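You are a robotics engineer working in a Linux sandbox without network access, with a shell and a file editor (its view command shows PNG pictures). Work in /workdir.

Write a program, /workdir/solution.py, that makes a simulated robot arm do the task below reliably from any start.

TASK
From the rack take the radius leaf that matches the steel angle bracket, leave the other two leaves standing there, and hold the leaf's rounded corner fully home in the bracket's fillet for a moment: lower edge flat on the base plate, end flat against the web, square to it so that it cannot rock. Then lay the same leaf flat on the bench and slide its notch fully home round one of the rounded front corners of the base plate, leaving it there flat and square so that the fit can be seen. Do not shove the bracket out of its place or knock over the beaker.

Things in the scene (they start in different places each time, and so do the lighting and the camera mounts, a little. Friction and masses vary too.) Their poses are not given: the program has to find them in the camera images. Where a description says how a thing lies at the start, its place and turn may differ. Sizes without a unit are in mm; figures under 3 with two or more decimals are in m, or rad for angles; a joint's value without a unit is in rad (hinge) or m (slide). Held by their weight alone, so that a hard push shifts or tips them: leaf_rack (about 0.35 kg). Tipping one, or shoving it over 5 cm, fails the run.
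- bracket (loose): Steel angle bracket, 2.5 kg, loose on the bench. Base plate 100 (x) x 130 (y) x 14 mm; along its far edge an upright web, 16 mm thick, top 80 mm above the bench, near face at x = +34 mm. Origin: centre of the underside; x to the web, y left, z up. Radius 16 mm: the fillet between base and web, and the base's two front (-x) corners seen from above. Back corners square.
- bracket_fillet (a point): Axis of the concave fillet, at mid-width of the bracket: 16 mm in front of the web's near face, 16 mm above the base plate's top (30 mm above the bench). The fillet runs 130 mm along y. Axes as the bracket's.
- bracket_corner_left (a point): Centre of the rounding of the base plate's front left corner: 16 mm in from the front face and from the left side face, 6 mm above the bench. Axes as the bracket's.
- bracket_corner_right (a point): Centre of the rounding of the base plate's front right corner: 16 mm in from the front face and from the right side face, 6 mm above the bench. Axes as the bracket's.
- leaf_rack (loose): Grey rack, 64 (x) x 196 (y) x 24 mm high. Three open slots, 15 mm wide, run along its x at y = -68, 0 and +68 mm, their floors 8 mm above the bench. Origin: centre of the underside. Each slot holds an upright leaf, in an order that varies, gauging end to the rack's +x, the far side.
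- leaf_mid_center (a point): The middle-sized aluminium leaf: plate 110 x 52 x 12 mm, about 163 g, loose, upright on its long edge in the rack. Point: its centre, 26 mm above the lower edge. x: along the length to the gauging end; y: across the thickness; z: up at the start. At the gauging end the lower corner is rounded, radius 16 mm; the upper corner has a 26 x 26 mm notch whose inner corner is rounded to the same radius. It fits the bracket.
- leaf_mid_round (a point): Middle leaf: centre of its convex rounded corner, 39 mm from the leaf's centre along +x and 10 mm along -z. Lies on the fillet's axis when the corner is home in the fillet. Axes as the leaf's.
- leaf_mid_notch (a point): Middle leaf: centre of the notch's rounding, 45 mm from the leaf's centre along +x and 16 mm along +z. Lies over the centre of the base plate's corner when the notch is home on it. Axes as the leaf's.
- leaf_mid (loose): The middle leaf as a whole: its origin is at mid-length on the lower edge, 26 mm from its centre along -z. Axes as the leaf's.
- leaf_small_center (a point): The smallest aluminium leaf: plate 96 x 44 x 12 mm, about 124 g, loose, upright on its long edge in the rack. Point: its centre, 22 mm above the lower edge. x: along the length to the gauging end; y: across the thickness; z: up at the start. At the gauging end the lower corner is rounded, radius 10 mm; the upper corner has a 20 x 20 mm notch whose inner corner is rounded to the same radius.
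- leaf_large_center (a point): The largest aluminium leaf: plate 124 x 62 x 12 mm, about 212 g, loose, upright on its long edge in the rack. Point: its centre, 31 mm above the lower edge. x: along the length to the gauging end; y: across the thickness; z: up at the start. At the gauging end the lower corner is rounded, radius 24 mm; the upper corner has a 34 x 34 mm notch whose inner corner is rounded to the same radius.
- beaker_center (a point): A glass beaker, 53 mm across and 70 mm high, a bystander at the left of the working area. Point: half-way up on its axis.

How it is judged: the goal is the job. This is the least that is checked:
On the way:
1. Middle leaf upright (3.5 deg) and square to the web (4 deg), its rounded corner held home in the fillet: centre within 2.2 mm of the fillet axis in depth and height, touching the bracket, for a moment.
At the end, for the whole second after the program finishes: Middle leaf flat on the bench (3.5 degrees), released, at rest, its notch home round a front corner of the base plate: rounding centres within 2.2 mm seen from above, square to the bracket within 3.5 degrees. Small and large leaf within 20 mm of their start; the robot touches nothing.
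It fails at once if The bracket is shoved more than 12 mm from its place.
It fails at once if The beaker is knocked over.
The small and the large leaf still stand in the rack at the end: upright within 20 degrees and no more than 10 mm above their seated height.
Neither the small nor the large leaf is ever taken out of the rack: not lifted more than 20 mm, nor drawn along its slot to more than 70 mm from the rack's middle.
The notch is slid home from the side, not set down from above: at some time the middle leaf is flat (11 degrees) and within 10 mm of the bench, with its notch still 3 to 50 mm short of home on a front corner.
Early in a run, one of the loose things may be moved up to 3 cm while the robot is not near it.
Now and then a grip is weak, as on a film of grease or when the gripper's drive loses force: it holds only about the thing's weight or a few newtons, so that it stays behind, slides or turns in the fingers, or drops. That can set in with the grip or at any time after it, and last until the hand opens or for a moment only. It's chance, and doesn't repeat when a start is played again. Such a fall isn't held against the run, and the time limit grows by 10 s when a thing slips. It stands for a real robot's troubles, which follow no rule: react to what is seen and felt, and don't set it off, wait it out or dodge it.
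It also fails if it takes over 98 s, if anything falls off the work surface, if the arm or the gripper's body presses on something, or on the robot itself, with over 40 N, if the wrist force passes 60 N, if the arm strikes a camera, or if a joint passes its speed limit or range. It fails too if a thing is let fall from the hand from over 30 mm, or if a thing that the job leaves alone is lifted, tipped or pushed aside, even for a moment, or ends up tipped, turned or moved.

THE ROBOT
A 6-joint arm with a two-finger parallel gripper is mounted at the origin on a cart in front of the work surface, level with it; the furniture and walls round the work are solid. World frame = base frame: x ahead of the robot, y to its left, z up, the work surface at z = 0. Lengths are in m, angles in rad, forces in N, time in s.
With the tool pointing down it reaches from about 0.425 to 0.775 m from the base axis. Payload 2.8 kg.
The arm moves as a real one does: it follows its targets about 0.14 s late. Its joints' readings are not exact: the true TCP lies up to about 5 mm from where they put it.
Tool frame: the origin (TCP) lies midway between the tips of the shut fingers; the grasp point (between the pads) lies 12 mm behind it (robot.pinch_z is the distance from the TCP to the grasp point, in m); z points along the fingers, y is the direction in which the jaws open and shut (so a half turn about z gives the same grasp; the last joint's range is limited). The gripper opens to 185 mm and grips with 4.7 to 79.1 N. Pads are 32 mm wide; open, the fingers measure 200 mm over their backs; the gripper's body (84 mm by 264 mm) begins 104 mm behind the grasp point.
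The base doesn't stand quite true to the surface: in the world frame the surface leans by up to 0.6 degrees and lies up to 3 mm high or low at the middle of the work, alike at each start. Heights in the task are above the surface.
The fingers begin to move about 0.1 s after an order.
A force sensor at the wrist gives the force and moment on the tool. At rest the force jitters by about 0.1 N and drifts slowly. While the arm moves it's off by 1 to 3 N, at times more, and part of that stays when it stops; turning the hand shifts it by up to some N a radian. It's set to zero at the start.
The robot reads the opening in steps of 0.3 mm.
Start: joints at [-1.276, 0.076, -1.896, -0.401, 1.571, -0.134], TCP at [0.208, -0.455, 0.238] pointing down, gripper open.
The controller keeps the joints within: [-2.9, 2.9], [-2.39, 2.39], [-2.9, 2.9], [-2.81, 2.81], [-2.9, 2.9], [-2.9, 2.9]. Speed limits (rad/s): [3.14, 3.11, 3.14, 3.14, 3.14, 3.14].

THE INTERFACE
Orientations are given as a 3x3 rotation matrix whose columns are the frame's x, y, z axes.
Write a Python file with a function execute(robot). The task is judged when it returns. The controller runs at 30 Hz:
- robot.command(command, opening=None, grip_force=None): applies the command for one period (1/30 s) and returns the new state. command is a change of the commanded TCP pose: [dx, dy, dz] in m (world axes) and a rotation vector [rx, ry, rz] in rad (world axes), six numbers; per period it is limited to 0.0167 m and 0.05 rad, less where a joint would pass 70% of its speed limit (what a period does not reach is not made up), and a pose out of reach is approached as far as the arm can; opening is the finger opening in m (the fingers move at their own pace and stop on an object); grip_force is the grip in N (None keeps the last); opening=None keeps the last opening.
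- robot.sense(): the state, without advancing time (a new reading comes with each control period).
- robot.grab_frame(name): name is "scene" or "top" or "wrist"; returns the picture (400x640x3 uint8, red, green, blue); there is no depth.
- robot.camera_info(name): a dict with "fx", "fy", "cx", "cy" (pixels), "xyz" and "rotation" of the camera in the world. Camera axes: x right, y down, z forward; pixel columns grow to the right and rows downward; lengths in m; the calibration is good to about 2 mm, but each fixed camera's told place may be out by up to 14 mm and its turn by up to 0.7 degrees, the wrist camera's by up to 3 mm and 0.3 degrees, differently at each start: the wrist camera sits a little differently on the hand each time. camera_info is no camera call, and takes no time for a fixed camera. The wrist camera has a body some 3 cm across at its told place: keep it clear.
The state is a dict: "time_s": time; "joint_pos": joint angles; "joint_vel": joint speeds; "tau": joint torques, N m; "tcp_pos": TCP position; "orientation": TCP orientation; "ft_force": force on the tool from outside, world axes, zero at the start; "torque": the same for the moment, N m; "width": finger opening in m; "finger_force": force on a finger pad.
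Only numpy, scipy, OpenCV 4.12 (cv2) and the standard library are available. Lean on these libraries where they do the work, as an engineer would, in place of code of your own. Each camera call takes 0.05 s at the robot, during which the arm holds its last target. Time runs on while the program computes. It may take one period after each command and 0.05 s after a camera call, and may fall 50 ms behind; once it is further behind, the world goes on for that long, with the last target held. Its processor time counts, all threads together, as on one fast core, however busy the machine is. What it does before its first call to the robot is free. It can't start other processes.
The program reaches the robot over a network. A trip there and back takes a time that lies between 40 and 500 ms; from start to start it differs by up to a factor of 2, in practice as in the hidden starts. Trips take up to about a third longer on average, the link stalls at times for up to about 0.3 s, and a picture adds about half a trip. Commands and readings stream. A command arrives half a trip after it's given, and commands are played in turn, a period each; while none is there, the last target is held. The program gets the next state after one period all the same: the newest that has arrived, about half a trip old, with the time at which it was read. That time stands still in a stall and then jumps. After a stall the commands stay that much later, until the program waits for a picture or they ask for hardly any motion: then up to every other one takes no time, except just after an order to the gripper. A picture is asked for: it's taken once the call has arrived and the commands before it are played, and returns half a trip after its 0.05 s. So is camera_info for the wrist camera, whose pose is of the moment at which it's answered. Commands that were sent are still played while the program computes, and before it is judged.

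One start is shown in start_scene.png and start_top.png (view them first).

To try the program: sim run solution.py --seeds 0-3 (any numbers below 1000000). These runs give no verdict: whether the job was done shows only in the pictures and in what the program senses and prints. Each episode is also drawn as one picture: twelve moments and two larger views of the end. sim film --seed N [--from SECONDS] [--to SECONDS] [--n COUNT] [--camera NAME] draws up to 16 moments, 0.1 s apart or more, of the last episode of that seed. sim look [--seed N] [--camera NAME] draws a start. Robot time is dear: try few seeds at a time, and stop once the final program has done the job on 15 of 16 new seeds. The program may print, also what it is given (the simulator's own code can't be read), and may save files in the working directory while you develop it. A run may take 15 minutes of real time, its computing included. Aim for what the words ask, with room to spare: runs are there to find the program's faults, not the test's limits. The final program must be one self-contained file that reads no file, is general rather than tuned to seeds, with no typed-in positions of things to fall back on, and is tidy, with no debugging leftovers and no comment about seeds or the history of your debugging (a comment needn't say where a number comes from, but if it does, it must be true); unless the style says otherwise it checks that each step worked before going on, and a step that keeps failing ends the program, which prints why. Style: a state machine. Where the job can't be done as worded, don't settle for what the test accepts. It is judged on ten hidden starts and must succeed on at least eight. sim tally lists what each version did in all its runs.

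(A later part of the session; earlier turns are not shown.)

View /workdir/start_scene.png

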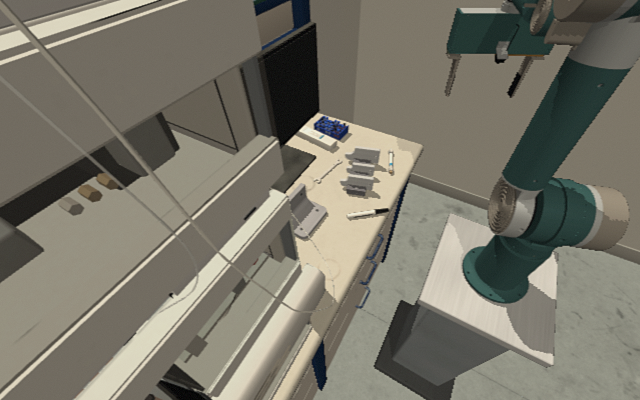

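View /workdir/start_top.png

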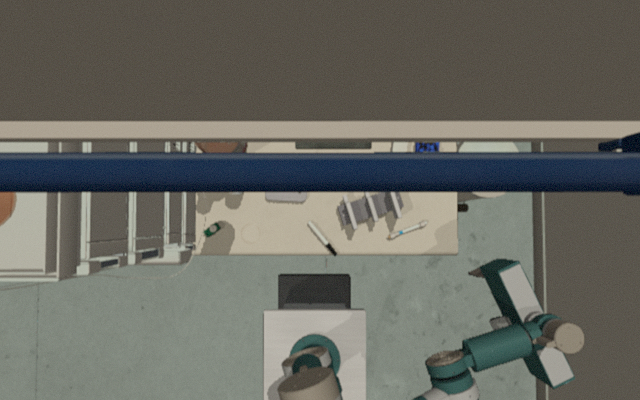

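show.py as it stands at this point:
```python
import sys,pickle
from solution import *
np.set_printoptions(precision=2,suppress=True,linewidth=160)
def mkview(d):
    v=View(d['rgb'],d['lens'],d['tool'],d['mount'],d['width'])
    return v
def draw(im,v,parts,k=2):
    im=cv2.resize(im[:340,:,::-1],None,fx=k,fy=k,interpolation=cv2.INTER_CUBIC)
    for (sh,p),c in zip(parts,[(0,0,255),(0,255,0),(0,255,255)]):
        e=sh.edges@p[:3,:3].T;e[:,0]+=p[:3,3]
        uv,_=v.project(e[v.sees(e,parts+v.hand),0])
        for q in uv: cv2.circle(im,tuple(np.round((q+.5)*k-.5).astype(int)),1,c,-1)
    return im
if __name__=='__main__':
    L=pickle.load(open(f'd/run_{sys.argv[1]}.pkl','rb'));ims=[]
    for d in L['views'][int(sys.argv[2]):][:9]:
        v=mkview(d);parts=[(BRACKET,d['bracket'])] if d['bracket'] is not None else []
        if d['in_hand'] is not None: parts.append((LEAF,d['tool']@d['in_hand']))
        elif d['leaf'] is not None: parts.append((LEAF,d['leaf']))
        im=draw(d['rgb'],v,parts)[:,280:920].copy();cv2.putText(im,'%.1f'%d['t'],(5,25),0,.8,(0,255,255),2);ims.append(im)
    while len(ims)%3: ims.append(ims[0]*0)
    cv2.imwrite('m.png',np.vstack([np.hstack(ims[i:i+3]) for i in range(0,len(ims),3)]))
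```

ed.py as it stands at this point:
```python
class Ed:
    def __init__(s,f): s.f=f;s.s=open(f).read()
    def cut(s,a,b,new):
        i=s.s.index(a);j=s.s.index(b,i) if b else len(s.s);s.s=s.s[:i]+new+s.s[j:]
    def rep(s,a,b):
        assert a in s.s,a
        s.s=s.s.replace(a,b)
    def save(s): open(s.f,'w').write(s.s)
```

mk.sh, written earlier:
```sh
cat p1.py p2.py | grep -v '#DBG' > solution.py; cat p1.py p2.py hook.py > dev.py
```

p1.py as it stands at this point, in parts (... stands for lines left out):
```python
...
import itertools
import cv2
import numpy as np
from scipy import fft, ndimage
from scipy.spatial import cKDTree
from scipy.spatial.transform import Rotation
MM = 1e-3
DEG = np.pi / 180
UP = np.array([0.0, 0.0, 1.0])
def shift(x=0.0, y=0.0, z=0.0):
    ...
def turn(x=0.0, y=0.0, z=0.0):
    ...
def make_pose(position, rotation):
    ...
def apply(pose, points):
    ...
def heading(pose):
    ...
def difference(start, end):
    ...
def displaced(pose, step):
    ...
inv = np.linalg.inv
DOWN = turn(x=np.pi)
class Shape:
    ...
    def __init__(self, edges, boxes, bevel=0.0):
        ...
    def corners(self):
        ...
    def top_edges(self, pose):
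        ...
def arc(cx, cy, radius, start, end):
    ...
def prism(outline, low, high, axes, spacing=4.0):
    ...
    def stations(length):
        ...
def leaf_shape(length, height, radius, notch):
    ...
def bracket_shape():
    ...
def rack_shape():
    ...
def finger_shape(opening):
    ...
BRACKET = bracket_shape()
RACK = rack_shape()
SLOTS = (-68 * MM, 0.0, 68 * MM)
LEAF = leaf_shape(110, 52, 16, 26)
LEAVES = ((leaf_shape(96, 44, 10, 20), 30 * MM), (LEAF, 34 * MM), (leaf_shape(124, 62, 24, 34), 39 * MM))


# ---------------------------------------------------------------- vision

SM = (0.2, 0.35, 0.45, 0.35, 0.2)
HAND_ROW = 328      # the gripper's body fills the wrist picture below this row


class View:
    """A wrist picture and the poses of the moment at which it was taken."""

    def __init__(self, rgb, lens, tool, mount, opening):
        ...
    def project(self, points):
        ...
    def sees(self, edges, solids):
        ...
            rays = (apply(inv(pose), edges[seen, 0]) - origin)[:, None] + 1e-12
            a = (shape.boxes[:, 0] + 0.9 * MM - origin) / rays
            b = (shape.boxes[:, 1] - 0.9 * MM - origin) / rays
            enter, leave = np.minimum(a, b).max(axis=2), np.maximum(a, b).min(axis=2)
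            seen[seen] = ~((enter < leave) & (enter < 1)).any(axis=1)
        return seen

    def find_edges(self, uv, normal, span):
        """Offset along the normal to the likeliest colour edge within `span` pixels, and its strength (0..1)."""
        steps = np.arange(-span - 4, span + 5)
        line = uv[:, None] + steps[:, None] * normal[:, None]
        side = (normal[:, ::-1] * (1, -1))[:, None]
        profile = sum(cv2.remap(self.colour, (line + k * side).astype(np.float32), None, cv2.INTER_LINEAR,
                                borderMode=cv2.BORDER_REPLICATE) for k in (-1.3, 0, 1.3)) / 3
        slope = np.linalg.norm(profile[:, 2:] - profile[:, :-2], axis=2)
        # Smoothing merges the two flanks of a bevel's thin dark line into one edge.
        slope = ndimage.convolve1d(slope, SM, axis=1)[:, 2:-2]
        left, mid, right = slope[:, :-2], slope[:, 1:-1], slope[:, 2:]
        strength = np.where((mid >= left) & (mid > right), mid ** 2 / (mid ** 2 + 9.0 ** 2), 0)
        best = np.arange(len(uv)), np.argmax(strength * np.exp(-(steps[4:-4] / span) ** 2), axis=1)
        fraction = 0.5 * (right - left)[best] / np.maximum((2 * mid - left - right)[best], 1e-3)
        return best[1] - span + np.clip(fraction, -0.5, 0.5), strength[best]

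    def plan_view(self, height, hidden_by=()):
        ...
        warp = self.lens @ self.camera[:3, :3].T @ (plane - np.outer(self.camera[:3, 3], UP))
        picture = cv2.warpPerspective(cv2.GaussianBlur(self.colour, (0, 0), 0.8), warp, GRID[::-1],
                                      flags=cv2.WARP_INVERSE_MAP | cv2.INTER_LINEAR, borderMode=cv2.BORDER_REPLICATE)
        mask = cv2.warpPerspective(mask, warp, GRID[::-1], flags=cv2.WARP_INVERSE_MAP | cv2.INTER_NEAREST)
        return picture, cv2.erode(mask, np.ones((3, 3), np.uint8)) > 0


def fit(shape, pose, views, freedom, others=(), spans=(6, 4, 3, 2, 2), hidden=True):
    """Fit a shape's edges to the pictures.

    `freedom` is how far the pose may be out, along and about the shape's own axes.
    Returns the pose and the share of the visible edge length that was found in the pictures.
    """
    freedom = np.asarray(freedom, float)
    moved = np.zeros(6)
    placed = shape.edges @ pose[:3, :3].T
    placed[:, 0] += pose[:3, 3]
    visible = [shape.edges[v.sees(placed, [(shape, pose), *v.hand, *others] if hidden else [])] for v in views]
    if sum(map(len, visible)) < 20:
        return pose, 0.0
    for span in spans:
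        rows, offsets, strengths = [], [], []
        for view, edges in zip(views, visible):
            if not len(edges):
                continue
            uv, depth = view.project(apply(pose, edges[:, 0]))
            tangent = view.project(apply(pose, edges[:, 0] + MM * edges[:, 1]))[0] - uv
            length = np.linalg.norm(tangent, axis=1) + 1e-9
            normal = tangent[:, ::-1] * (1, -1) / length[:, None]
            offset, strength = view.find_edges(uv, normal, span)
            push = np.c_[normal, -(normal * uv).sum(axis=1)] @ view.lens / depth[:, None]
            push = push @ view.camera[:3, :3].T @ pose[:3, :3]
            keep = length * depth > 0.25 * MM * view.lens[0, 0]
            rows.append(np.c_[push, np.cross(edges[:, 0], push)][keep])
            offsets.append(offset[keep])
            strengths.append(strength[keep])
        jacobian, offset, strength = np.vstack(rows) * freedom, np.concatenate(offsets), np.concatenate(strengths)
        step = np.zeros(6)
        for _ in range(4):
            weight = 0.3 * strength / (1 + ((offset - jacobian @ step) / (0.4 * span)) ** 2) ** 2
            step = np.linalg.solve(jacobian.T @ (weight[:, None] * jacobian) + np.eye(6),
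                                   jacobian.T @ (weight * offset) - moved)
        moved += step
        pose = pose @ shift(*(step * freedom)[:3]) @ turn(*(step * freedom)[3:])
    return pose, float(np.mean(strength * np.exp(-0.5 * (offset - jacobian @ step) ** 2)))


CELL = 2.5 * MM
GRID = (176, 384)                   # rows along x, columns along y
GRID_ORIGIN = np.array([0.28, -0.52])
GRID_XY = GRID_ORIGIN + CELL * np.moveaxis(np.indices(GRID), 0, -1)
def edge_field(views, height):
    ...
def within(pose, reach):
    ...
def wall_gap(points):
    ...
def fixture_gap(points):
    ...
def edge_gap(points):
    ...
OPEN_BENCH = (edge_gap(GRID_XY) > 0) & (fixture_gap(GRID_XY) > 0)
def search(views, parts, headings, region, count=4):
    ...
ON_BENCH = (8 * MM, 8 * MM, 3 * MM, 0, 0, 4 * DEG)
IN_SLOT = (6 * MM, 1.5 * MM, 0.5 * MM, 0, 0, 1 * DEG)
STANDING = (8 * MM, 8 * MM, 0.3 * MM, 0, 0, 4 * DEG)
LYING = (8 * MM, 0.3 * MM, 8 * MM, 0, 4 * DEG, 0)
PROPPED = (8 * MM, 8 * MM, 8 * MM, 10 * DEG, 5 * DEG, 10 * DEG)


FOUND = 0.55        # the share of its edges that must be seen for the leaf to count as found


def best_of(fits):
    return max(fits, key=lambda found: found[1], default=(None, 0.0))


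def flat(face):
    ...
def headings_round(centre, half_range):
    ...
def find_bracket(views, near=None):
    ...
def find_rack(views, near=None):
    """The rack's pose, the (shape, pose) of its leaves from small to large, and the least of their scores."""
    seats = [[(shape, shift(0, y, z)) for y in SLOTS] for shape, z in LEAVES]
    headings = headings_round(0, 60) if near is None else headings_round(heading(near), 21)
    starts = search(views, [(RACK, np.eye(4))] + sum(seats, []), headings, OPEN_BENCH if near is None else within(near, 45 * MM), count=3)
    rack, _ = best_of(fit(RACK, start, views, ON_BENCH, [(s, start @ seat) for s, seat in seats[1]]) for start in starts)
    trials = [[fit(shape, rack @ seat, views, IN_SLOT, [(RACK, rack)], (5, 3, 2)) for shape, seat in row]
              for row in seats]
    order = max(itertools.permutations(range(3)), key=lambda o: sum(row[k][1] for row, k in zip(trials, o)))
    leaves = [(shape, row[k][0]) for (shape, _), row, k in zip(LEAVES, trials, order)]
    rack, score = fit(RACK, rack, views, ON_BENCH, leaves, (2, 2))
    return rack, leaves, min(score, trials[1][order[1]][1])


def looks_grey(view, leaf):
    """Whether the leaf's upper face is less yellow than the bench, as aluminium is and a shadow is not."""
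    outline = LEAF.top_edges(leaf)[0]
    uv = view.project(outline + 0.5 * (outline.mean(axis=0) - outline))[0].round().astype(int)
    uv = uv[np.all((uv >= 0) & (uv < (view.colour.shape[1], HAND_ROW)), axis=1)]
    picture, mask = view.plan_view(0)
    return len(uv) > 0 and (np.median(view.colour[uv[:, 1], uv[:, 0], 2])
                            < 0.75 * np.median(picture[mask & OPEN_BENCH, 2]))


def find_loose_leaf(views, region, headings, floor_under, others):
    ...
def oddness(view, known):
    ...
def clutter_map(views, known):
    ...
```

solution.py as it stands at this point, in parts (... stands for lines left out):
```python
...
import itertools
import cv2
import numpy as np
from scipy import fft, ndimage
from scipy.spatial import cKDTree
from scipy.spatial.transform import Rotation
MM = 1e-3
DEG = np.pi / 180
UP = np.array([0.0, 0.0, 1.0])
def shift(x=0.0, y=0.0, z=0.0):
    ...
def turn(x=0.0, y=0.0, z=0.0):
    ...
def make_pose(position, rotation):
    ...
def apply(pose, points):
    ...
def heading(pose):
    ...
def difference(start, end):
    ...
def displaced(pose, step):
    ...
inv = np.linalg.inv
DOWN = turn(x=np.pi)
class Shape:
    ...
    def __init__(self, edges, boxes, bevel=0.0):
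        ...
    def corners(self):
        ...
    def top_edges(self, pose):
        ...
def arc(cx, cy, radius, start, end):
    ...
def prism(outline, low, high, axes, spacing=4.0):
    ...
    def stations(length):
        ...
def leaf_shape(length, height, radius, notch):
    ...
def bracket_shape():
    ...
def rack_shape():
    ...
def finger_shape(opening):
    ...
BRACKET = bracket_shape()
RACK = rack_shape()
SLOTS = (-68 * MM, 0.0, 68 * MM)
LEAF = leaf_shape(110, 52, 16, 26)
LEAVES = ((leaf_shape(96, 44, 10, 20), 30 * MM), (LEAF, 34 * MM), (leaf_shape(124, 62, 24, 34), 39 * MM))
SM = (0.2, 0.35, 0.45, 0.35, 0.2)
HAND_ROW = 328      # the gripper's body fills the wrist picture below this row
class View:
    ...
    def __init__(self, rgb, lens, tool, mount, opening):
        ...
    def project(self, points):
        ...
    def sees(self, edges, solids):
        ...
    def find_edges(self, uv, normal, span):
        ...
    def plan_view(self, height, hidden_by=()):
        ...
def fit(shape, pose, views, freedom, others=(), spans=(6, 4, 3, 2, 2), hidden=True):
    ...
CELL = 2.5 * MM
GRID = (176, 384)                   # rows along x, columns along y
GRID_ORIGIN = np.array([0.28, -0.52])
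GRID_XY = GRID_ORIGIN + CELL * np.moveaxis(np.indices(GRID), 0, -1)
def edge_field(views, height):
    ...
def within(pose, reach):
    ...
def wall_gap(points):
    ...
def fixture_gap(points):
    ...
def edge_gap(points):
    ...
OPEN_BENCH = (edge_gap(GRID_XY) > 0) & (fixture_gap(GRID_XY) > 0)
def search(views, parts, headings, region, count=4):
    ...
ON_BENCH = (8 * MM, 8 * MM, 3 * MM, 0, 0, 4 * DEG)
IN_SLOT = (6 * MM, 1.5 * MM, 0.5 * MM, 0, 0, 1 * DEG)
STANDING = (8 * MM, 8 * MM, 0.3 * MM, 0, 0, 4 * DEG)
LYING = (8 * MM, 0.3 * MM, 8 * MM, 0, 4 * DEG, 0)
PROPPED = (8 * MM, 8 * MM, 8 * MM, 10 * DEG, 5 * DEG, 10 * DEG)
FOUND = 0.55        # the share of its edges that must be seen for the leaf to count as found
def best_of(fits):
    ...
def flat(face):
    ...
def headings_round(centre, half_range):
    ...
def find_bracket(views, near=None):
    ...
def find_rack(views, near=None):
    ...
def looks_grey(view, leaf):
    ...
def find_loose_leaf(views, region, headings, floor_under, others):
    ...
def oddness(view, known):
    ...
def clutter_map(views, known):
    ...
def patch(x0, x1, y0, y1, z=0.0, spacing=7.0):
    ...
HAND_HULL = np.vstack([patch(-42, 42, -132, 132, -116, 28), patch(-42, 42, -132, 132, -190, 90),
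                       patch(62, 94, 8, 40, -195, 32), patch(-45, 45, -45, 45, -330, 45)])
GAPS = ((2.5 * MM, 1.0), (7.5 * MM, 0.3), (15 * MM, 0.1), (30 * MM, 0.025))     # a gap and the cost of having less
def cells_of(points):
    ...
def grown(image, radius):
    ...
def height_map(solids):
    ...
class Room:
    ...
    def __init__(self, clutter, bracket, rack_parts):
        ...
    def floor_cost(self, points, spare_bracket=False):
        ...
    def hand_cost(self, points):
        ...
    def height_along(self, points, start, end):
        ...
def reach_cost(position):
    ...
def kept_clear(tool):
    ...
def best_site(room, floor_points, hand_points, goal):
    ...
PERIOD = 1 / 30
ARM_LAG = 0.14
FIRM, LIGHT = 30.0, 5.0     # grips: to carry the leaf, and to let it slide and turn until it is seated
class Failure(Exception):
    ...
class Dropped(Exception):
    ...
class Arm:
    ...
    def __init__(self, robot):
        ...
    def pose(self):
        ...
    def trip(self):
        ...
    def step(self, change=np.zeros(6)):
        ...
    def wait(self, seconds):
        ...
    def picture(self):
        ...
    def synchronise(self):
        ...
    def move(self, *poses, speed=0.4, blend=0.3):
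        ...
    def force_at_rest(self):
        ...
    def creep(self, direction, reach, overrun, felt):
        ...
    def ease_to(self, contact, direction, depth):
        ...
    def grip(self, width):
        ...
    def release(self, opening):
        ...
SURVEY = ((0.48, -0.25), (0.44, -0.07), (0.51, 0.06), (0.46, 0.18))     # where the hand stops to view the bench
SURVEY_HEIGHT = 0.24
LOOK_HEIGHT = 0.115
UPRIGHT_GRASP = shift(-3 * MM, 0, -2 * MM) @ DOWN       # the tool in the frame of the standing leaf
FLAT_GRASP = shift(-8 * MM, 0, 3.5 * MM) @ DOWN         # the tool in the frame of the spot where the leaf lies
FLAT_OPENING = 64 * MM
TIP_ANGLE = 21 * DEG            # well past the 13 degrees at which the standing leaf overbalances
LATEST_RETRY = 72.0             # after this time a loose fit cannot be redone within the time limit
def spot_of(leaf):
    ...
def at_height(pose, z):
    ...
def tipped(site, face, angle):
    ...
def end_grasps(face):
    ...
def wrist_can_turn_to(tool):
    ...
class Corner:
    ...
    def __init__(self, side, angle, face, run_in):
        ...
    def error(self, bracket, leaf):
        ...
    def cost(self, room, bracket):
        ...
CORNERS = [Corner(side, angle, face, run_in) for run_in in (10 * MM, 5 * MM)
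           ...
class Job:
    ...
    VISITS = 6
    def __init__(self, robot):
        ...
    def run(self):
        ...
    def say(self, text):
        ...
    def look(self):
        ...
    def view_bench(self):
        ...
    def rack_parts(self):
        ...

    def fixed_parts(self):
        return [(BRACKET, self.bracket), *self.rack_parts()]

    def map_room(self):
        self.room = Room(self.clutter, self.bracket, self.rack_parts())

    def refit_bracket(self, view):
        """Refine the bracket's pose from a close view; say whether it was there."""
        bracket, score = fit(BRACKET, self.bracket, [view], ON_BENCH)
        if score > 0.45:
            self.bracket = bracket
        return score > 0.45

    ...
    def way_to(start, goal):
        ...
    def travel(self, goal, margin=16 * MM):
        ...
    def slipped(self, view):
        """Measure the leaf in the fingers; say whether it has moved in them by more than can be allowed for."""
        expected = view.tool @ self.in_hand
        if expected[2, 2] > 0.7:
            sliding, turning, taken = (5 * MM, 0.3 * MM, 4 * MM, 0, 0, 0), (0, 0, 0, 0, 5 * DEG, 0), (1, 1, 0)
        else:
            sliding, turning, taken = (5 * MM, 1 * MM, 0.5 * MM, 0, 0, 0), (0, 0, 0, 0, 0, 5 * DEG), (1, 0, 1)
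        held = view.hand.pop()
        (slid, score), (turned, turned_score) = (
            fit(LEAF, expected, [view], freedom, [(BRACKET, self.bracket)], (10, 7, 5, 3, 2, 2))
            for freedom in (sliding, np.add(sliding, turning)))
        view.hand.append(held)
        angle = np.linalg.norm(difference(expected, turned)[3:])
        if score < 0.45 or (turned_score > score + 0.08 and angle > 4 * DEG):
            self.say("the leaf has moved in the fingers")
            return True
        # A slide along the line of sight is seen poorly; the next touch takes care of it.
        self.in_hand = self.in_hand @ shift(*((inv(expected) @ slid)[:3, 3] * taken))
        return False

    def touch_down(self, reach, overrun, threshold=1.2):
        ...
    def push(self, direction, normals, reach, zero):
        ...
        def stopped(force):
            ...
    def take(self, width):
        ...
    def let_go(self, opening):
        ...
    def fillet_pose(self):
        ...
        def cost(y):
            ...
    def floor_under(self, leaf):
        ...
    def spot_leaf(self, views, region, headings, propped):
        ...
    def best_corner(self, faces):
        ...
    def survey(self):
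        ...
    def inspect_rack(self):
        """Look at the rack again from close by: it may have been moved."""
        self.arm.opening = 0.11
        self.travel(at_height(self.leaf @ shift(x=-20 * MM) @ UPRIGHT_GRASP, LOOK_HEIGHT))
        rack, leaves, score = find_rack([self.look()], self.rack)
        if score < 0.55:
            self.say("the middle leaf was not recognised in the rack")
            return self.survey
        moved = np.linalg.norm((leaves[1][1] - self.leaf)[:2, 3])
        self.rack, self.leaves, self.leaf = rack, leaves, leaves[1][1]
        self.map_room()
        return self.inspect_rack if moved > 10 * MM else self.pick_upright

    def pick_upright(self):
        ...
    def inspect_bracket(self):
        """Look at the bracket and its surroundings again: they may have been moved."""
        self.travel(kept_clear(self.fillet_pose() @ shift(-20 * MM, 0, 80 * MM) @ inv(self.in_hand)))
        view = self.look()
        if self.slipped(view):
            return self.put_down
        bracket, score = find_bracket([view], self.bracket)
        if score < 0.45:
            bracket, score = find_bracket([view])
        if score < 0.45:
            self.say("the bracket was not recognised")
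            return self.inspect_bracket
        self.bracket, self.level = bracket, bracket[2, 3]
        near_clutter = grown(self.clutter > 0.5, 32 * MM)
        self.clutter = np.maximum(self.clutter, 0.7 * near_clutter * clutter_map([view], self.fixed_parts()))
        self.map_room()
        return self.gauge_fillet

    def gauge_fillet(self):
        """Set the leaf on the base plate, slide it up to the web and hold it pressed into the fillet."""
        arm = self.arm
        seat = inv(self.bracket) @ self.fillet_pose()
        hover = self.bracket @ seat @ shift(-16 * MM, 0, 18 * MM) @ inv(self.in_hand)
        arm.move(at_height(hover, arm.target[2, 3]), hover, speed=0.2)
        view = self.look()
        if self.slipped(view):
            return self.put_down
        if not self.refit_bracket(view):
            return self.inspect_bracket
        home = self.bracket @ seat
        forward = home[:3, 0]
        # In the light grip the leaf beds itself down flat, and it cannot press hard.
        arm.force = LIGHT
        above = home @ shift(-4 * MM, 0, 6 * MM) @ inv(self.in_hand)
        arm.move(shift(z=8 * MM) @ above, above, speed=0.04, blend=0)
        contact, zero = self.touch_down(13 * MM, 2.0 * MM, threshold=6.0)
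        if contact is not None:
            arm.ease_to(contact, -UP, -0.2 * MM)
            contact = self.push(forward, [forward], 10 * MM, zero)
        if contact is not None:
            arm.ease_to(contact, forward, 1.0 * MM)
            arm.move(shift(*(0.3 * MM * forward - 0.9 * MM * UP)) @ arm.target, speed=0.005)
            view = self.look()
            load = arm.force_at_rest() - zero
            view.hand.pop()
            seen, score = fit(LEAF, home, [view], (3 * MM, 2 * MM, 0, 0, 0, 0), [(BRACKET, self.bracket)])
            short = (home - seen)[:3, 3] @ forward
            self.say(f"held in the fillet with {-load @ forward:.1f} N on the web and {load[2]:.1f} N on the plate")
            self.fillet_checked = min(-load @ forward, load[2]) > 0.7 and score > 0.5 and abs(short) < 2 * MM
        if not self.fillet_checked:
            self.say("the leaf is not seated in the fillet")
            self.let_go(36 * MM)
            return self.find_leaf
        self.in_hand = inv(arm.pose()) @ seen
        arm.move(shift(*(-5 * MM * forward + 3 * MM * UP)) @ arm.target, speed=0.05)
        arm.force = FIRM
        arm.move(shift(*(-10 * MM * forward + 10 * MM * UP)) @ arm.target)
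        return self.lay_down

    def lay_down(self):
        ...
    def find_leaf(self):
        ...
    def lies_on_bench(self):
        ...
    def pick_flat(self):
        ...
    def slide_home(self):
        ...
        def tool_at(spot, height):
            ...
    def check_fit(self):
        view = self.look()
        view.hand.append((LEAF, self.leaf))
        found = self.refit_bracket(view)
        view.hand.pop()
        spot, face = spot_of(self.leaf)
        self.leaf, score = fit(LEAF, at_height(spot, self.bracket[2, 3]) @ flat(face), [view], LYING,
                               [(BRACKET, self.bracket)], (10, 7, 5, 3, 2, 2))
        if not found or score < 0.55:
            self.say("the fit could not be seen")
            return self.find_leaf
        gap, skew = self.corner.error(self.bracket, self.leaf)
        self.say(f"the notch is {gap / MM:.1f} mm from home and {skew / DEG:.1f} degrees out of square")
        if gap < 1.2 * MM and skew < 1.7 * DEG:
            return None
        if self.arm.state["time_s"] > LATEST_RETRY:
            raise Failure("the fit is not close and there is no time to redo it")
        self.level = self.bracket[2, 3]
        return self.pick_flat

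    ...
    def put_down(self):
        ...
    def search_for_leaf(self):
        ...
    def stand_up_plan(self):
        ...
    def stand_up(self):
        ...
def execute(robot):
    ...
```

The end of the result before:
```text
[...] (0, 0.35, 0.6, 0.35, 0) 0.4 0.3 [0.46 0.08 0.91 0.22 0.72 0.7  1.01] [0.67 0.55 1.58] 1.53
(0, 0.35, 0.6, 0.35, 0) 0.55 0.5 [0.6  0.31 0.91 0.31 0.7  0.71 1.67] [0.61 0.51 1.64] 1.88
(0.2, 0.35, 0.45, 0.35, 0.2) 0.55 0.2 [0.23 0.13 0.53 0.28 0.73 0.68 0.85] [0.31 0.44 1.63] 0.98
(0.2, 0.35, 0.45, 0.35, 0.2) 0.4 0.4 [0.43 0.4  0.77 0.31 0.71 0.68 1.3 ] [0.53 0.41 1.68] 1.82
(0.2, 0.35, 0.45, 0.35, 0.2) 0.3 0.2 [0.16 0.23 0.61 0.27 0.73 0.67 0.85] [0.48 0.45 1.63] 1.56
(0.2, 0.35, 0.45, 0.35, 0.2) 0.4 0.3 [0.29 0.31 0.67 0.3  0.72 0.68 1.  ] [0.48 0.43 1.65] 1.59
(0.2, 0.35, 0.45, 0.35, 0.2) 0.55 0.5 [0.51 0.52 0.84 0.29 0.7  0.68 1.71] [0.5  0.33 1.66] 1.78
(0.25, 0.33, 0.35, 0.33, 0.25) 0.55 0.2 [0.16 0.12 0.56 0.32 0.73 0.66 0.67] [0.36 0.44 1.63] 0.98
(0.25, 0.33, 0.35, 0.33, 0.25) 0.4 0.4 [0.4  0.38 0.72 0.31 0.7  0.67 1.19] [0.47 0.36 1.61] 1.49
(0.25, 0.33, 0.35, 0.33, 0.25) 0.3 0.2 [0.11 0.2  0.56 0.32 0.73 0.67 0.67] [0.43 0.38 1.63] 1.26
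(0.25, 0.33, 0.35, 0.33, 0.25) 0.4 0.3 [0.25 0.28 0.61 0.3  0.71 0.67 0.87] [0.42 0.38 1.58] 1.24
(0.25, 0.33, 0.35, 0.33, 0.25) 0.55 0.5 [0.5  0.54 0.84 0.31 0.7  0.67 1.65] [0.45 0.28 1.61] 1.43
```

```bash
cd /workdir; cat > t8.py <<'E'
from show import *
import glob
for f in sorted(glob.glob('d/run_*')):
    L=pickle.load(open(f,'rb'));W=L['views']
    if len(W)<11: continue
    V=[mkview(d) for d in W]
    for v in V[:4]: v.camera=v.tool@W[4]['mount']
    b,sb=find_bracket(V[:4]);r,lv,sr=find_rack(V[:4]);r2,lv2,sr2=find_rack([V[4]],r)
    mid=lv2[1][1];al=[fit(s,mid@shift(z=z-.034),[V[4]],IN_SLOT,[(RACK,r2)],(5,3,2))[1] for s,z in LEAVES]
    o=[]
    for d,v in zip(W[5:],V[5:]):
        if d['in_hand'] is not None:
            e=v.tool@d['in_hand'];up=e[2,2]>.7
            s=fit(LEAF,e,[v],(5*MM,.3*MM,4*MM,0,0,0) if up else (5*MM,1*MM,.5*MM,0,0,0),[(BRACKET,d['bracket'])],(10,7,5,3,2,2))[1]
            v.hand.append((LEAF,e));o.append('%s%.2f/%.2f'%('u' if up else 'f',s,fit(BRACKET,d['bracket'],[v],ON_BENCH)[1]))
        else:
            fs=find_loose_leaf([v],within(d['leaf'],.045),headings_round(heading(d['leaf']),24),lambda p:0,[(BRACKET,d['bracket'])])
            p=fs[0][0];ol=LEAF.top_edges(p)[0];uv=v.project(ol+.5*(ol.mean(0)-ol))[0].round().astype(int).clip(0,399);pic,m=v.plan_view(0)
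            o.append('L%.2f,%.2f(%.1f)'%(fs[0][1],fs[1][1],np.median(v.colour[uv[:,1],uv[:,0],2])/np.median(pic[m&OPEN_BENCH,2])))
    print(f[6:12],'%.2f %.2f %.2f'%(sb,sr,sr2),np.array(al),' '.join(o))
E
python3 t8.py
```

```text
372502 0.64 0.58 0.66 [0.45 0.66 0.51] u0.65/0.68 u0.67/0.63 u0.73/0.56 L0.67,0.49(0.5) f0.61/0.72 L0.66,0.54(0.5)
377717 0.65 0.63 0.62 [0.49 0.63 0.5 ] u0.75/0.66 u0.71/0.58 u0.72/0.52 L0.76,0.56(0.5) f0.63/0.72 L0.81,0.62(0.5)
379673 0.68 0.61 0.62 [0.54 0.66 0.52] u0.77/0.72 u0.69/0.63 u0.70/0.49 L0.79,0.61(0.2) f0.75/0.77 L0.78,0.66(0.6) f0.76/0.77 L0.79,0.68(0.6) f0.76/0.75 L0.77,0.60(0.6)
379727 0.63 0.48 0.61 [0.51 0.62 0.5 ] u0.47/0.59 u0.49/0.54 u0.48/0.42 L0.69,0.51(0.4) f0.50/0.72 L0.67,0.50(0.4)
380976 0.70 0.53 0.65 [0.51 0.65 0.48] u0.68/0.70 u0.69/0.66 u0.66/0.58 L0.73,0.53(0.7) f0.72/0.70 L0.67,0.58(0.5)
381314 0.66 0.62 0.64 [0.51 0.64 0.45] u0.63/0.66 u0.72/0.64 u0.65/0.53 L0.69,0.57(0.1) f0.63/0.77 L0.76,0.69(0.2)
385167 0.74 0.67 0.65 [0.55 0.65 0.49] u0.68/0.78 u0.65/0.67 u0.73/0.61 L0.82,0.58(-0.2) f0.73/0.72 L0.72,0.51(-0.1)
389045 0.69 0.60 0.70 [0.47 0.69 0.53] u0.73/0.67 u0.73/0.67 u0.71/0.66 L0.77,0.58(0.3) f0.77/0.86 L0.68,0.55(0.4)
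393402 0.63 0.58 0.49 [0.53 0.63 0.45] u0.58/0.71 u0.61/0.67 u0.62/0.57 L0.72,0.56(0.5) f0.65/0.69 L0.63,0.52(0.4)
404712 0.58 0.57 0.63 [0.55 0.65 0.51] u0.63/0.56 u0.58/0.50 u0.57/0.47 L0.72,0.54(0.2) f0.53/0.86 L0.64,0.52(0.3) f0.61/0.85 L0.66,0.53(0.3) f0.63/0.84 L0.65,0.53(0.3)
410442 0.58 0.57 0.55 [0.46 0.55 0.45] L0.59,0.44(0.3) L0.27,0.24(1.0) L0.48,0.46(0.6) L0.54,0.47(0.5) u0.60/0.68 L0.47,0.42(0.5) u0.56/0.68 u0.55/0.64 u0.61/0.53 L0.82,0.64(0.7) f0.56/0.61 L0.72,0.59(0.8)
```

```bash
cd /workdir; python3 - <<'E'
from ed import Ed
e=Ed('p1.py')
e.rep("SM = (0.2, 0.35, 0.45, 0.35, 0.2)\n","")
e.rep('''    def find_edges(self, uv, normal, span):
        """Offset along the normal to the likeliest colour edge within `span` pixels, and its strength (0..1)."""''','''    def find_edges(self, uv, normal, span, merged):
        """Offset along the normal to the likeliest colour edge within `span` pixels, and its strength (0..1).

        `merged` takes the two flanks of a bevel's thin dark line for one edge: truer, but less discerning.
        """''')
e.rep("""        # Smoothing merges the two flanks of a bevel's thin dark line into one edge.
        slope = ndimage.convolve1d(slope, SM, axis=1)[:, 2:-2]
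""","""        slope = ndimage.convolve1d(slope, (0.2, 0.35, 0.45, 0.35, 0.2) if merged else (1,), axis=1)[:, 2:-2]
""")
e.rep("hidden=True):","hidden=True, merged=False):");e.rep("view.find_edges(uv, normal, span)","view.find_edges(uv, normal, span, merged)")
e.rep("< 0.75 * np.median","< 0.85 * np.median")
e.rep('''    """The rack's pose, the (shape, pose) of its leaves from small to large, and the least of their scores."""''','''    """The rack's pose, the (shape, pose) of its leaves from small to large, and a score for rack and middle leaf."""''')
e.rep("    return rack, leaves, min(score, trials[1][order[1]][1])","""    small, middle, large = (row[order[1]][1] for row in trials)
    return rack, leaves, min(score, middle) if middle > max(small, large) + 0.08 else 0.0""")
e.rep("FOUND = 0.55 ","FOUND = 0.52 ")
e.save()
e=Ed('p2.py')
e.rep("def refit_bracket(self, view)","def refit_bracket(self, view, merged=False)")
e.rep("fit(BRACKET, self.bracket, [view], ON_BENCH)","fit(BRACKET, self.bracket, [view], ON_BENCH, merged=merged)")
e.rep("found = self.refit_bracket(view)","found = self.refit_bracket(view, merged=True)")
e.rep("(10, 7, 5, 3, 2, 2))\n        if not found or score < 0.55","(10, 7, 5, 3, 2, 2), merged=True)\n        if not found or score < 0.48")
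e.rep("score > 0.45","score > 0.4");e.rep("if score < 0.45:","if score < 0.42:")
e.rep("if score < 0.55:","if score < 0.45:")
e.rep("gap < 1.2 * MM","gap < 1.4 * MM")
e.rep("score > 0.5 and abs(short) < 2 * MM","score > 0.38 and -3 * MM < short < 1.5 * MM")
e.cut("        if expected[2, 2] > 0.7:\n            sliding","        # A slide along",'''        if expected[2, 2] > 0.7:
            sliding, turning, taken = (5 * MM, 0.3 * MM, 4 * MM, 0, 0, 0), (0, 0, 0, 0, 6 * DEG, 0), (1, 1, 0)
        else:
            sliding, turning, taken = (5 * MM, 1 * MM, 0.5 * MM, 0, 0, 0), (0, 0, 0, 0, 0, 6 * DEG), (1, 0, 1)

        def measure(angle, freedom):
            start = view.tool @ shift(z=-8 * MM) @ turn(y=angle * DEG) @ shift(z=8 * MM) @ self.in_hand
            return fit(LEAF, start, [view], freedom, [(BRACKET, self.bracket)], (10, 7, 5, 3, 2, 2))
        held = view.hand.pop()
        slid, score = measure(0, sliding)
        turned, turned_score = best_of(measure(angle, np.add(sliding, turning)) for angle in range(-24, 25, 12))
        view.hand.append(held)
        angle = np.linalg.norm(difference(expected, turned)[3:])
        print("   in hand", (inv(expected) @ slid)[:3, 3] / MM, round(score, 2), "turned", round(angle / DEG, 1), round(turned_score, 2), round(self.arm.state["finger_force"], 1)) #DBG
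        if score < 0.42 or (turned_score > score + 0.1 and angle > 4 * DEG):
            self.say("the leaf has moved in the fingers")
            return True
''')
e.save()
E
cat >> mk.sh <<'E'
cat dev.py - > devA.py <<'F'
_ib = Job.inspect_bracket
def inspect_bracket(self):
    if not hasattr(self, 'inj'):
        self.inj = 1; self.level = 0.0; return self.lay_down
    return _ib(self)
Job.inspect_bracket = inspect_bracket
F
cat dev.py - > devB.py <<'F'
_st2 = Arm.step
_c = [0]
def _s2(self, change=np.zeros(6)):
    if self.held_width and self.target[2, 3] > 0.08 and np.hypot(*change[:2]) > 0.002:
        _c[0] += 1
        if _c[0] == 22:
            self.opening = 0.02
            for _ in range(6): _st2(self, change)
            self.opening = 0.0
    _st2(self, change)
Arm.step = _s2
F
E
sh mk.sh; sim run devA.py --seeds 12,15 | grep -v drawn;  sim run devB.py --seeds 14,2 | grep -v drawn
```

```text
seed 12: stopped at 51.23 s: the arm or the gripper's body pressed on something with over 40 N (51.23 s, 1.25 s of it while the program computed)
  peaks (forces smoothed over 0.04 s; joint_speed as a share of its limit): {'wrist_N': 16.48, 'joint_speed': 0.7}
  printed:
    tag 381314
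      0.0 s  survey
        [527.1  109.66  -3.26] -0.1 0.67 [ 530.58 -205.94   -4.16] 0.68 trip 0.33
      7.3 s  inspect_rack
        [ 529.47 -206.97   -0.35] 0.77 [ 519.66 -274.19   33.67]
     10.7 s  pick_upright
     13.0 s  inspect_bracket
     13.0 s  lay_down
        corners [-0.13, 1.39, 0.15, -0.15, -0.06, 1.4, 0.03, -0.07]
       site [430. -33.   0.] 89.99999999999999
       touch down [ 7.16 25.64] [-0.54  0.77  3.18]
     21.8 s  find_leaf
       fits [([456.0, -33.0, 6.0], [0.0, 1.0, 0.0], 90, 0.72), ([456.0, -33.0, 6.0], [0.0, -1.0, 0.0], 91, 0.53), ([456.0, -3.0, 6.0], [-0.0, -1.0, 0.0], 90, 0.46)]
       stand up [inf, np.float64(3.107899323635255)]
     23.4 s  pick_flat
       touch down [ 5.26 -0.8 ] [-3.98  0.76  4.95]
     30.1 s  put_down
       touch down [4.16 1.81] [-1.13 -0.16  4.69]
     35.7 s  find_leaf
       fits [([418.0, 105.0, 5.0], [0.0, 1.0, 0.0], 90, 0.81), ([418.0, 104.0, 5.0], [-0.0, -1.0, 0.0], 90, 0.6), ([418.0, 132.0, 5.0], [0.0, -1.0, 0.0], 89, 0.52)]
       stand up [inf, np.float64(0.07561374742212289)]
     37.1 s  stand_up
       stand up [inf, np.float64(0.07561374742212289)]
       touch down [8.37 8.35] [-0.41  0.27  1.61]
seed 15: ran (96.3 s, 2.21 s of it while the program computed)
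  peaks (forces smoothed over 0.04 s; joint_speed as a share of its limit): {'wrist_N': 18.19, 'joint_speed': 0.43}
  printed:
    tag 389045
      0.0 s  survey
        [490.44  35.49  -2.96] -33.0 0.7 [ 439.92 -311.4    -2.67] 0.7 trip 0.24
      6.9 s  inspect_rack
        [ 439.35 -313.5    -1.51] 0.78 [ 418.86 -378.05   32.7 ]
     10.6 s  pick_upright
     12.9 s  inspect_bracket
     12.9 s  lay_down
        corners [-0.15, -0.1, 4.0, 2.44, -0.07, -0.02, 3.95, 2.39]
       site [455. 218.   0.] 0.0
       touch down [ 5.61 27.06] [-0.86 -0.11  3.29]
     20.9 s  find_leaf
       fits [([455.0, 195.0, 6.0], [0.0, 1.0, 0.0], 0, 0.7), ([464.0, 195.0, 6.0], [0.0, -1.0, 0.0], -1, 0.53), ([454.0, 195.0, 6.0], [0.0, -1.0, 0.0], 0, 0.49)]
       stand up [np.float64(2.1576670916504663), np.float64(2.156492173708513)]
     22.4 s  pick_flat
       touch down [4.34 0.17] [-1.33 -0.41  2.67]
     27.8 s  put_down
       touch down [4.78 2.21] [-0.95 -0.16  3.99]
     34.3 s  find_leaf
       fits [([418.0, 154.0, 6.0], [0.0, 1.0, 0.0], 75, 0.76), ([418.0, 154.0, 6.0], [0.0, -1.0, 0.0], 75, 0.6), ([412.0, 132.0, 6.0], [-0.0, -1.0, 0.0], 75, 0.49)]
       stand up [np.float64(2.165079257254923), np.float64(1.9039815603043735)]
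     35.7 s  pick_flat
       touch down [ 4.71 -0.1 ] [-1.16 -0.19  2.21]
     41.3 s  put_down
       touch down [4.42 2.24] [-1.15 -0.69  4.27]
     46.5 s  find_leaf
       fits [([417.0, 156.0, 6.0], [0.0, 1.0, 0.0], 75, 0.76), ([417.0, 156.0, 6.0], [-0.0, -1.0, 0.0], 75, 0.58), ([422.0, 173.0, 6.0], [-0.0, -1.0, 0.0], 75, 0.49)]
       stand up [np.float64(2.1637623634179266), np.float64(1.9024824923036014)]
     47.8 s  pick_flat
       touch down [ 4.5  -0.15] [-2.71 -0.34  4.08]
     53.3 s  put_down
       touch down [4.47 2.12] [-0.96 -0.2   4.41]
     58.6 s  find_leaf
       fits [([417.0, 156.0, 6.0], [-0.0, 1.0, 0.0], 75, 0.75), ([417.0, 156.0, 6.0], [0.0, -1.0, 0.0], 75, 0.58), ([411.0, 133.0, 6.0], [-0.0, -1.0, 0.0], 75, 0.48)]
       stand up [np.float64(2.163871939762627), np.float64(1.9020653559918597)]
     59.9 s  pick_flat
       touch down [ 4.43 -0.14] [-2.36 -0.54  3.91]
     65.4 s  put_down
       touch down [3.61 2.99] [-1.14  0.09  4.6 ]
     70.6 s  find_leaf
       fits [([417.0, 156.0, 6.0], [0.0, 1.0, 0.0], 75, 0.76), ([417.0, 156.0, 6.0], [-0.0, -1.0, 0.0], 75, 0.58), ([422.0, 173.0, 6.0], [-0.0, -1.0, 0.0], 75, 0.5)]
       stand up [np.float64(2.1634474343889343), np.float64(1.9024898613655528)]
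     71.9 s  pick_flat
       touch down [ 4.44 -0.13] [-2.46 -1.    4.02]
     77.7 s  put_down
       touch down [4.34 2.03] [-1.23 -0.44  4.43]
     82.9 s  find_leaf
       fits [([417.0, 156.0, 6.0], [0.0, 1.0, 0.0], 75, 0.76), ([417.0, 156.0, 6.0], [-0.0, -1.0, 0.0], 75, 0.58), ([422.0, 173.0, 6.0], [-0.0, -1.0, 0.0], 74, 0.49)]
       stand up [np.float64(2.163440083336207), np.float64(1.90249721241828)]
     84.2 s  pick_flat
       touch down [ 4.45 -0.12] [-2.28 -0.47  3.33]
     89.6 s  put_down
       touch down [4.29 2.16] [-1.35 -0.21  4.1 ]
    Giving up: the step 'find_leaf' keeps failing.
2 run
seed 14: ran (86.68 s, 2.17 s of it while the program computed)
  peaks (forces smoothed over 0.04 s; joint_speed as a share of its limit): {'wrist_N': 19.99, 'joint_speed': 0.29}
  printed:
    tag 379727
      0.0 s  survey
        [471.24 152.59  -3.88] 19.7 0.7 [ 429.65 -328.69   -7.53] 0.65 trip 0.23
      6.7 s  inspect_rack
        [ 429.89 -328.05   -1.79] 0.68 [ 418.37 -394.92   32.39]
     10.3 s  pick_upright
     12.6 s  inspect_bracket
     14.3 s  the leaf has slipped out of the fingers
     14.3 s  find_leaf
       fits [([406.0, -168.0, 6.0], [-0.0, -1.0, 0.0], -25, 0.62), ([409.0, -164.0, 6.0], [0.0, 1.0, 0.0], -20, 0.34), ([399.0, -161.0, 6.0], [0.0, 1.0, 0.0], -21, 0.29)]
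       stand up [np.float64(2.619042591756193), np.float64(2.7060721026799346)]
     15.8 s  pick_flat
       touch down [ 6.87 -2.36] [-2.23  0.32  4.29]
     23.1 s  put_down
       touch down [2.46 1.91] [-0.73  0.33  3.34]
     28.2 s  find_leaf
       fits [([516.0, 5.0, 4.0], [-0.0, -1.0, 0.0], -1, 0.53), ([516.0, 6.0, 4.0], [0.0, 1.0, 0.0], 0, 0.4), ([491.0, 6.0, 4.0], [0.0, 1.0, 0.0], 1, 0.33)]
       stand up [np.float64(1.6035775951631246), np.float64(1.6077972272942436)]
     29.4 s  pick_flat
       touch down [ 2.65 -0.48] [-3.19 -0.07  3.65]
     33.8 s  put_down
       touch down None [ 0.28 -0.51  1.34]
     38.7 s  find_leaf
       fits [([518.0, 5.0, 6.0], [-0.0, -1.0, 0.0], 0, 0.55), ([518.0, 6.0, 6.0], [-0.0, 1.0, 0.0], 0, 0.4), ([535.0, -26.0, 26.0], [0.0, 0.0, 1.0], -1, 0.33)]
       stand up [np.float64(1.569128948478982), np.float64(1.5693732352759935)]
     40.0 s  pick_flat
       touch down [ 4.52 -0.47] [-3.7   0.23  4.39]
     45.3 s  put_down
       touch down None [1.73 1.49 0.21]
     50.3 s  find_leaf
       fits [([519.0, 5.0, 6.0], [0.0, -1.0, 0.0], 0, 0.54), ([519.0, 5.0, 6.0], [-0.0, 1.0, 0.0], 0, 0.41), ([535.0, -26.0, 26.0], [0.0, 0.0, 1.0], -1, 0.32)]
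       stand up [np.float64(1.3878339285629666), np.float64(1.3877635873376999)]
     51.6 s  pick_flat
       touch down [ 4.5  -0.45] [-3.05  0.03  4.41]
     57.2 s  put_down
       touch down [4.67 1.42] [ 0.44 -0.01  2.19]
     62.0 s  find_leaf
       fits [([517.0, 6.0, 6.0], [0.0, -1.0, 0.0], 0, 0.55), ([517.0, 6.0, 6.0], [0.0, 1.0, 0.0], -1, 0.45), ([490.0, 6.0, 6.0], [-0.0, -1.0, 0.0], -1, 0.35)]
       stand up [np.float64(2.9775744303739886), np.float64(2.9773075866024223)]
     63.3 s  pick_flat
       touch down [ 4.52 -0.45] [-2.36 -0.01  3.62]
     68.7 s  put_down
       touch down [4.75 1.62] [-0.7   0.31  2.45]
     73.5 s  find_leaf
       fits [([517.0, 6.0, 6.0], [0.0, -1.0, 0.0], 0, 0.55), ([517.0, 6.0, 6.0], [0.0, 1.0, 0.0], -1, 0.47), ([492.0, 6.0, 6.0], [-0.0, 1.0, 0.0], 0, 0.34)]
       stand up [np.float64(2.9831294988436947), np.float64(2.9829581913504897)]
     74.7 s  pick_flat
       touch down [ 4.55 -0.48] [-3.44  0.08  4.14]
     80.3 s  put_down
       touch down [4.78 1.57] [-0.82  0.26  2.79]
    Giving up: the step 'find_leaf' keeps failing.
seed 2: stopped at 24.90 s: the force at the wrist passed 60 N (24.9 s, 1.75 s of it while the program computed)
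  peaks (forces smoothed over 0.04 s; joint_speed as a share of its limit): {'wrist_N': 62.95, 'joint_speed': 0.35}
  printed:
    tag 393402
      0.0 s  survey
        [473.49  30.11  -4.17] -18.3 0.7 [ 501.12 -299.58   -2.05] 0.7 trip 0.2
      6.5 s  inspect_rack
        [ 500.44 -300.63   -0.54] 0.62 [ 474.51 -363.15   33.73]
      9.9 s  pick_upright
     12.1 s  inspect_bracket
     13.8 s  the leaf has slipped out of the fingers
     13.8 s  find_leaf
       fits [([471.0, -66.0, 6.0], [0.0, -1.0, 0.0], -18, 0.45), ([478.0, -68.0, 6.0], [0.0, -1.0, 0.0], -18, 0.44), ([467.0, -12.0, 16.0], [-0.0, -1.0, 0.0], -19, 0.43)]
     15.2 s  the leaf is not where it was expected
     15.2 s  search_for_leaf
       fits [([489.0, -74.0, 9.0], [-0.0, -1.0, -0.3], -21, 0.63), ([489.0, -73.0, 6.0], [0.0, -1.0, 0.0], -19, 0.55), ([517.0, -9.0, 17.0], [0.0, 0.1, 1.0], -108, 0.48)]
     18.1 s  find_leaf
       fits [([492.0, -93.0, 26.0], [0.0, 0.0, 1.0], -22, 0.56), ([488.0, -74.0, 11.0], [-0.0, -1.0, -0.0], -22, 0.54), ([486.0, -73.0, 6.0], [0.0, 1.0, 0.0], -21, 0.49)]
     19.9 s  pick_upright
     21.9 s  the fingers have no firm hold of the leaf
     22.7 s  find_leaf
       fits [([488.0, -70.0, 6.0], [-0.0, -1.0, 0.0], -18, 0.69), ([486.0, -70.0, 6.0], [0.0, 1.0, 0.0], -18, 0.53), ([474.0, -66.0, 6.0], [-0.0, -1.0, 0.0], -18, 0.5)]
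       stand up [np.float64(3.8907904543482386), np.float64(3.952296137213133)]
     23.9 s  pick_flat
2 run
```

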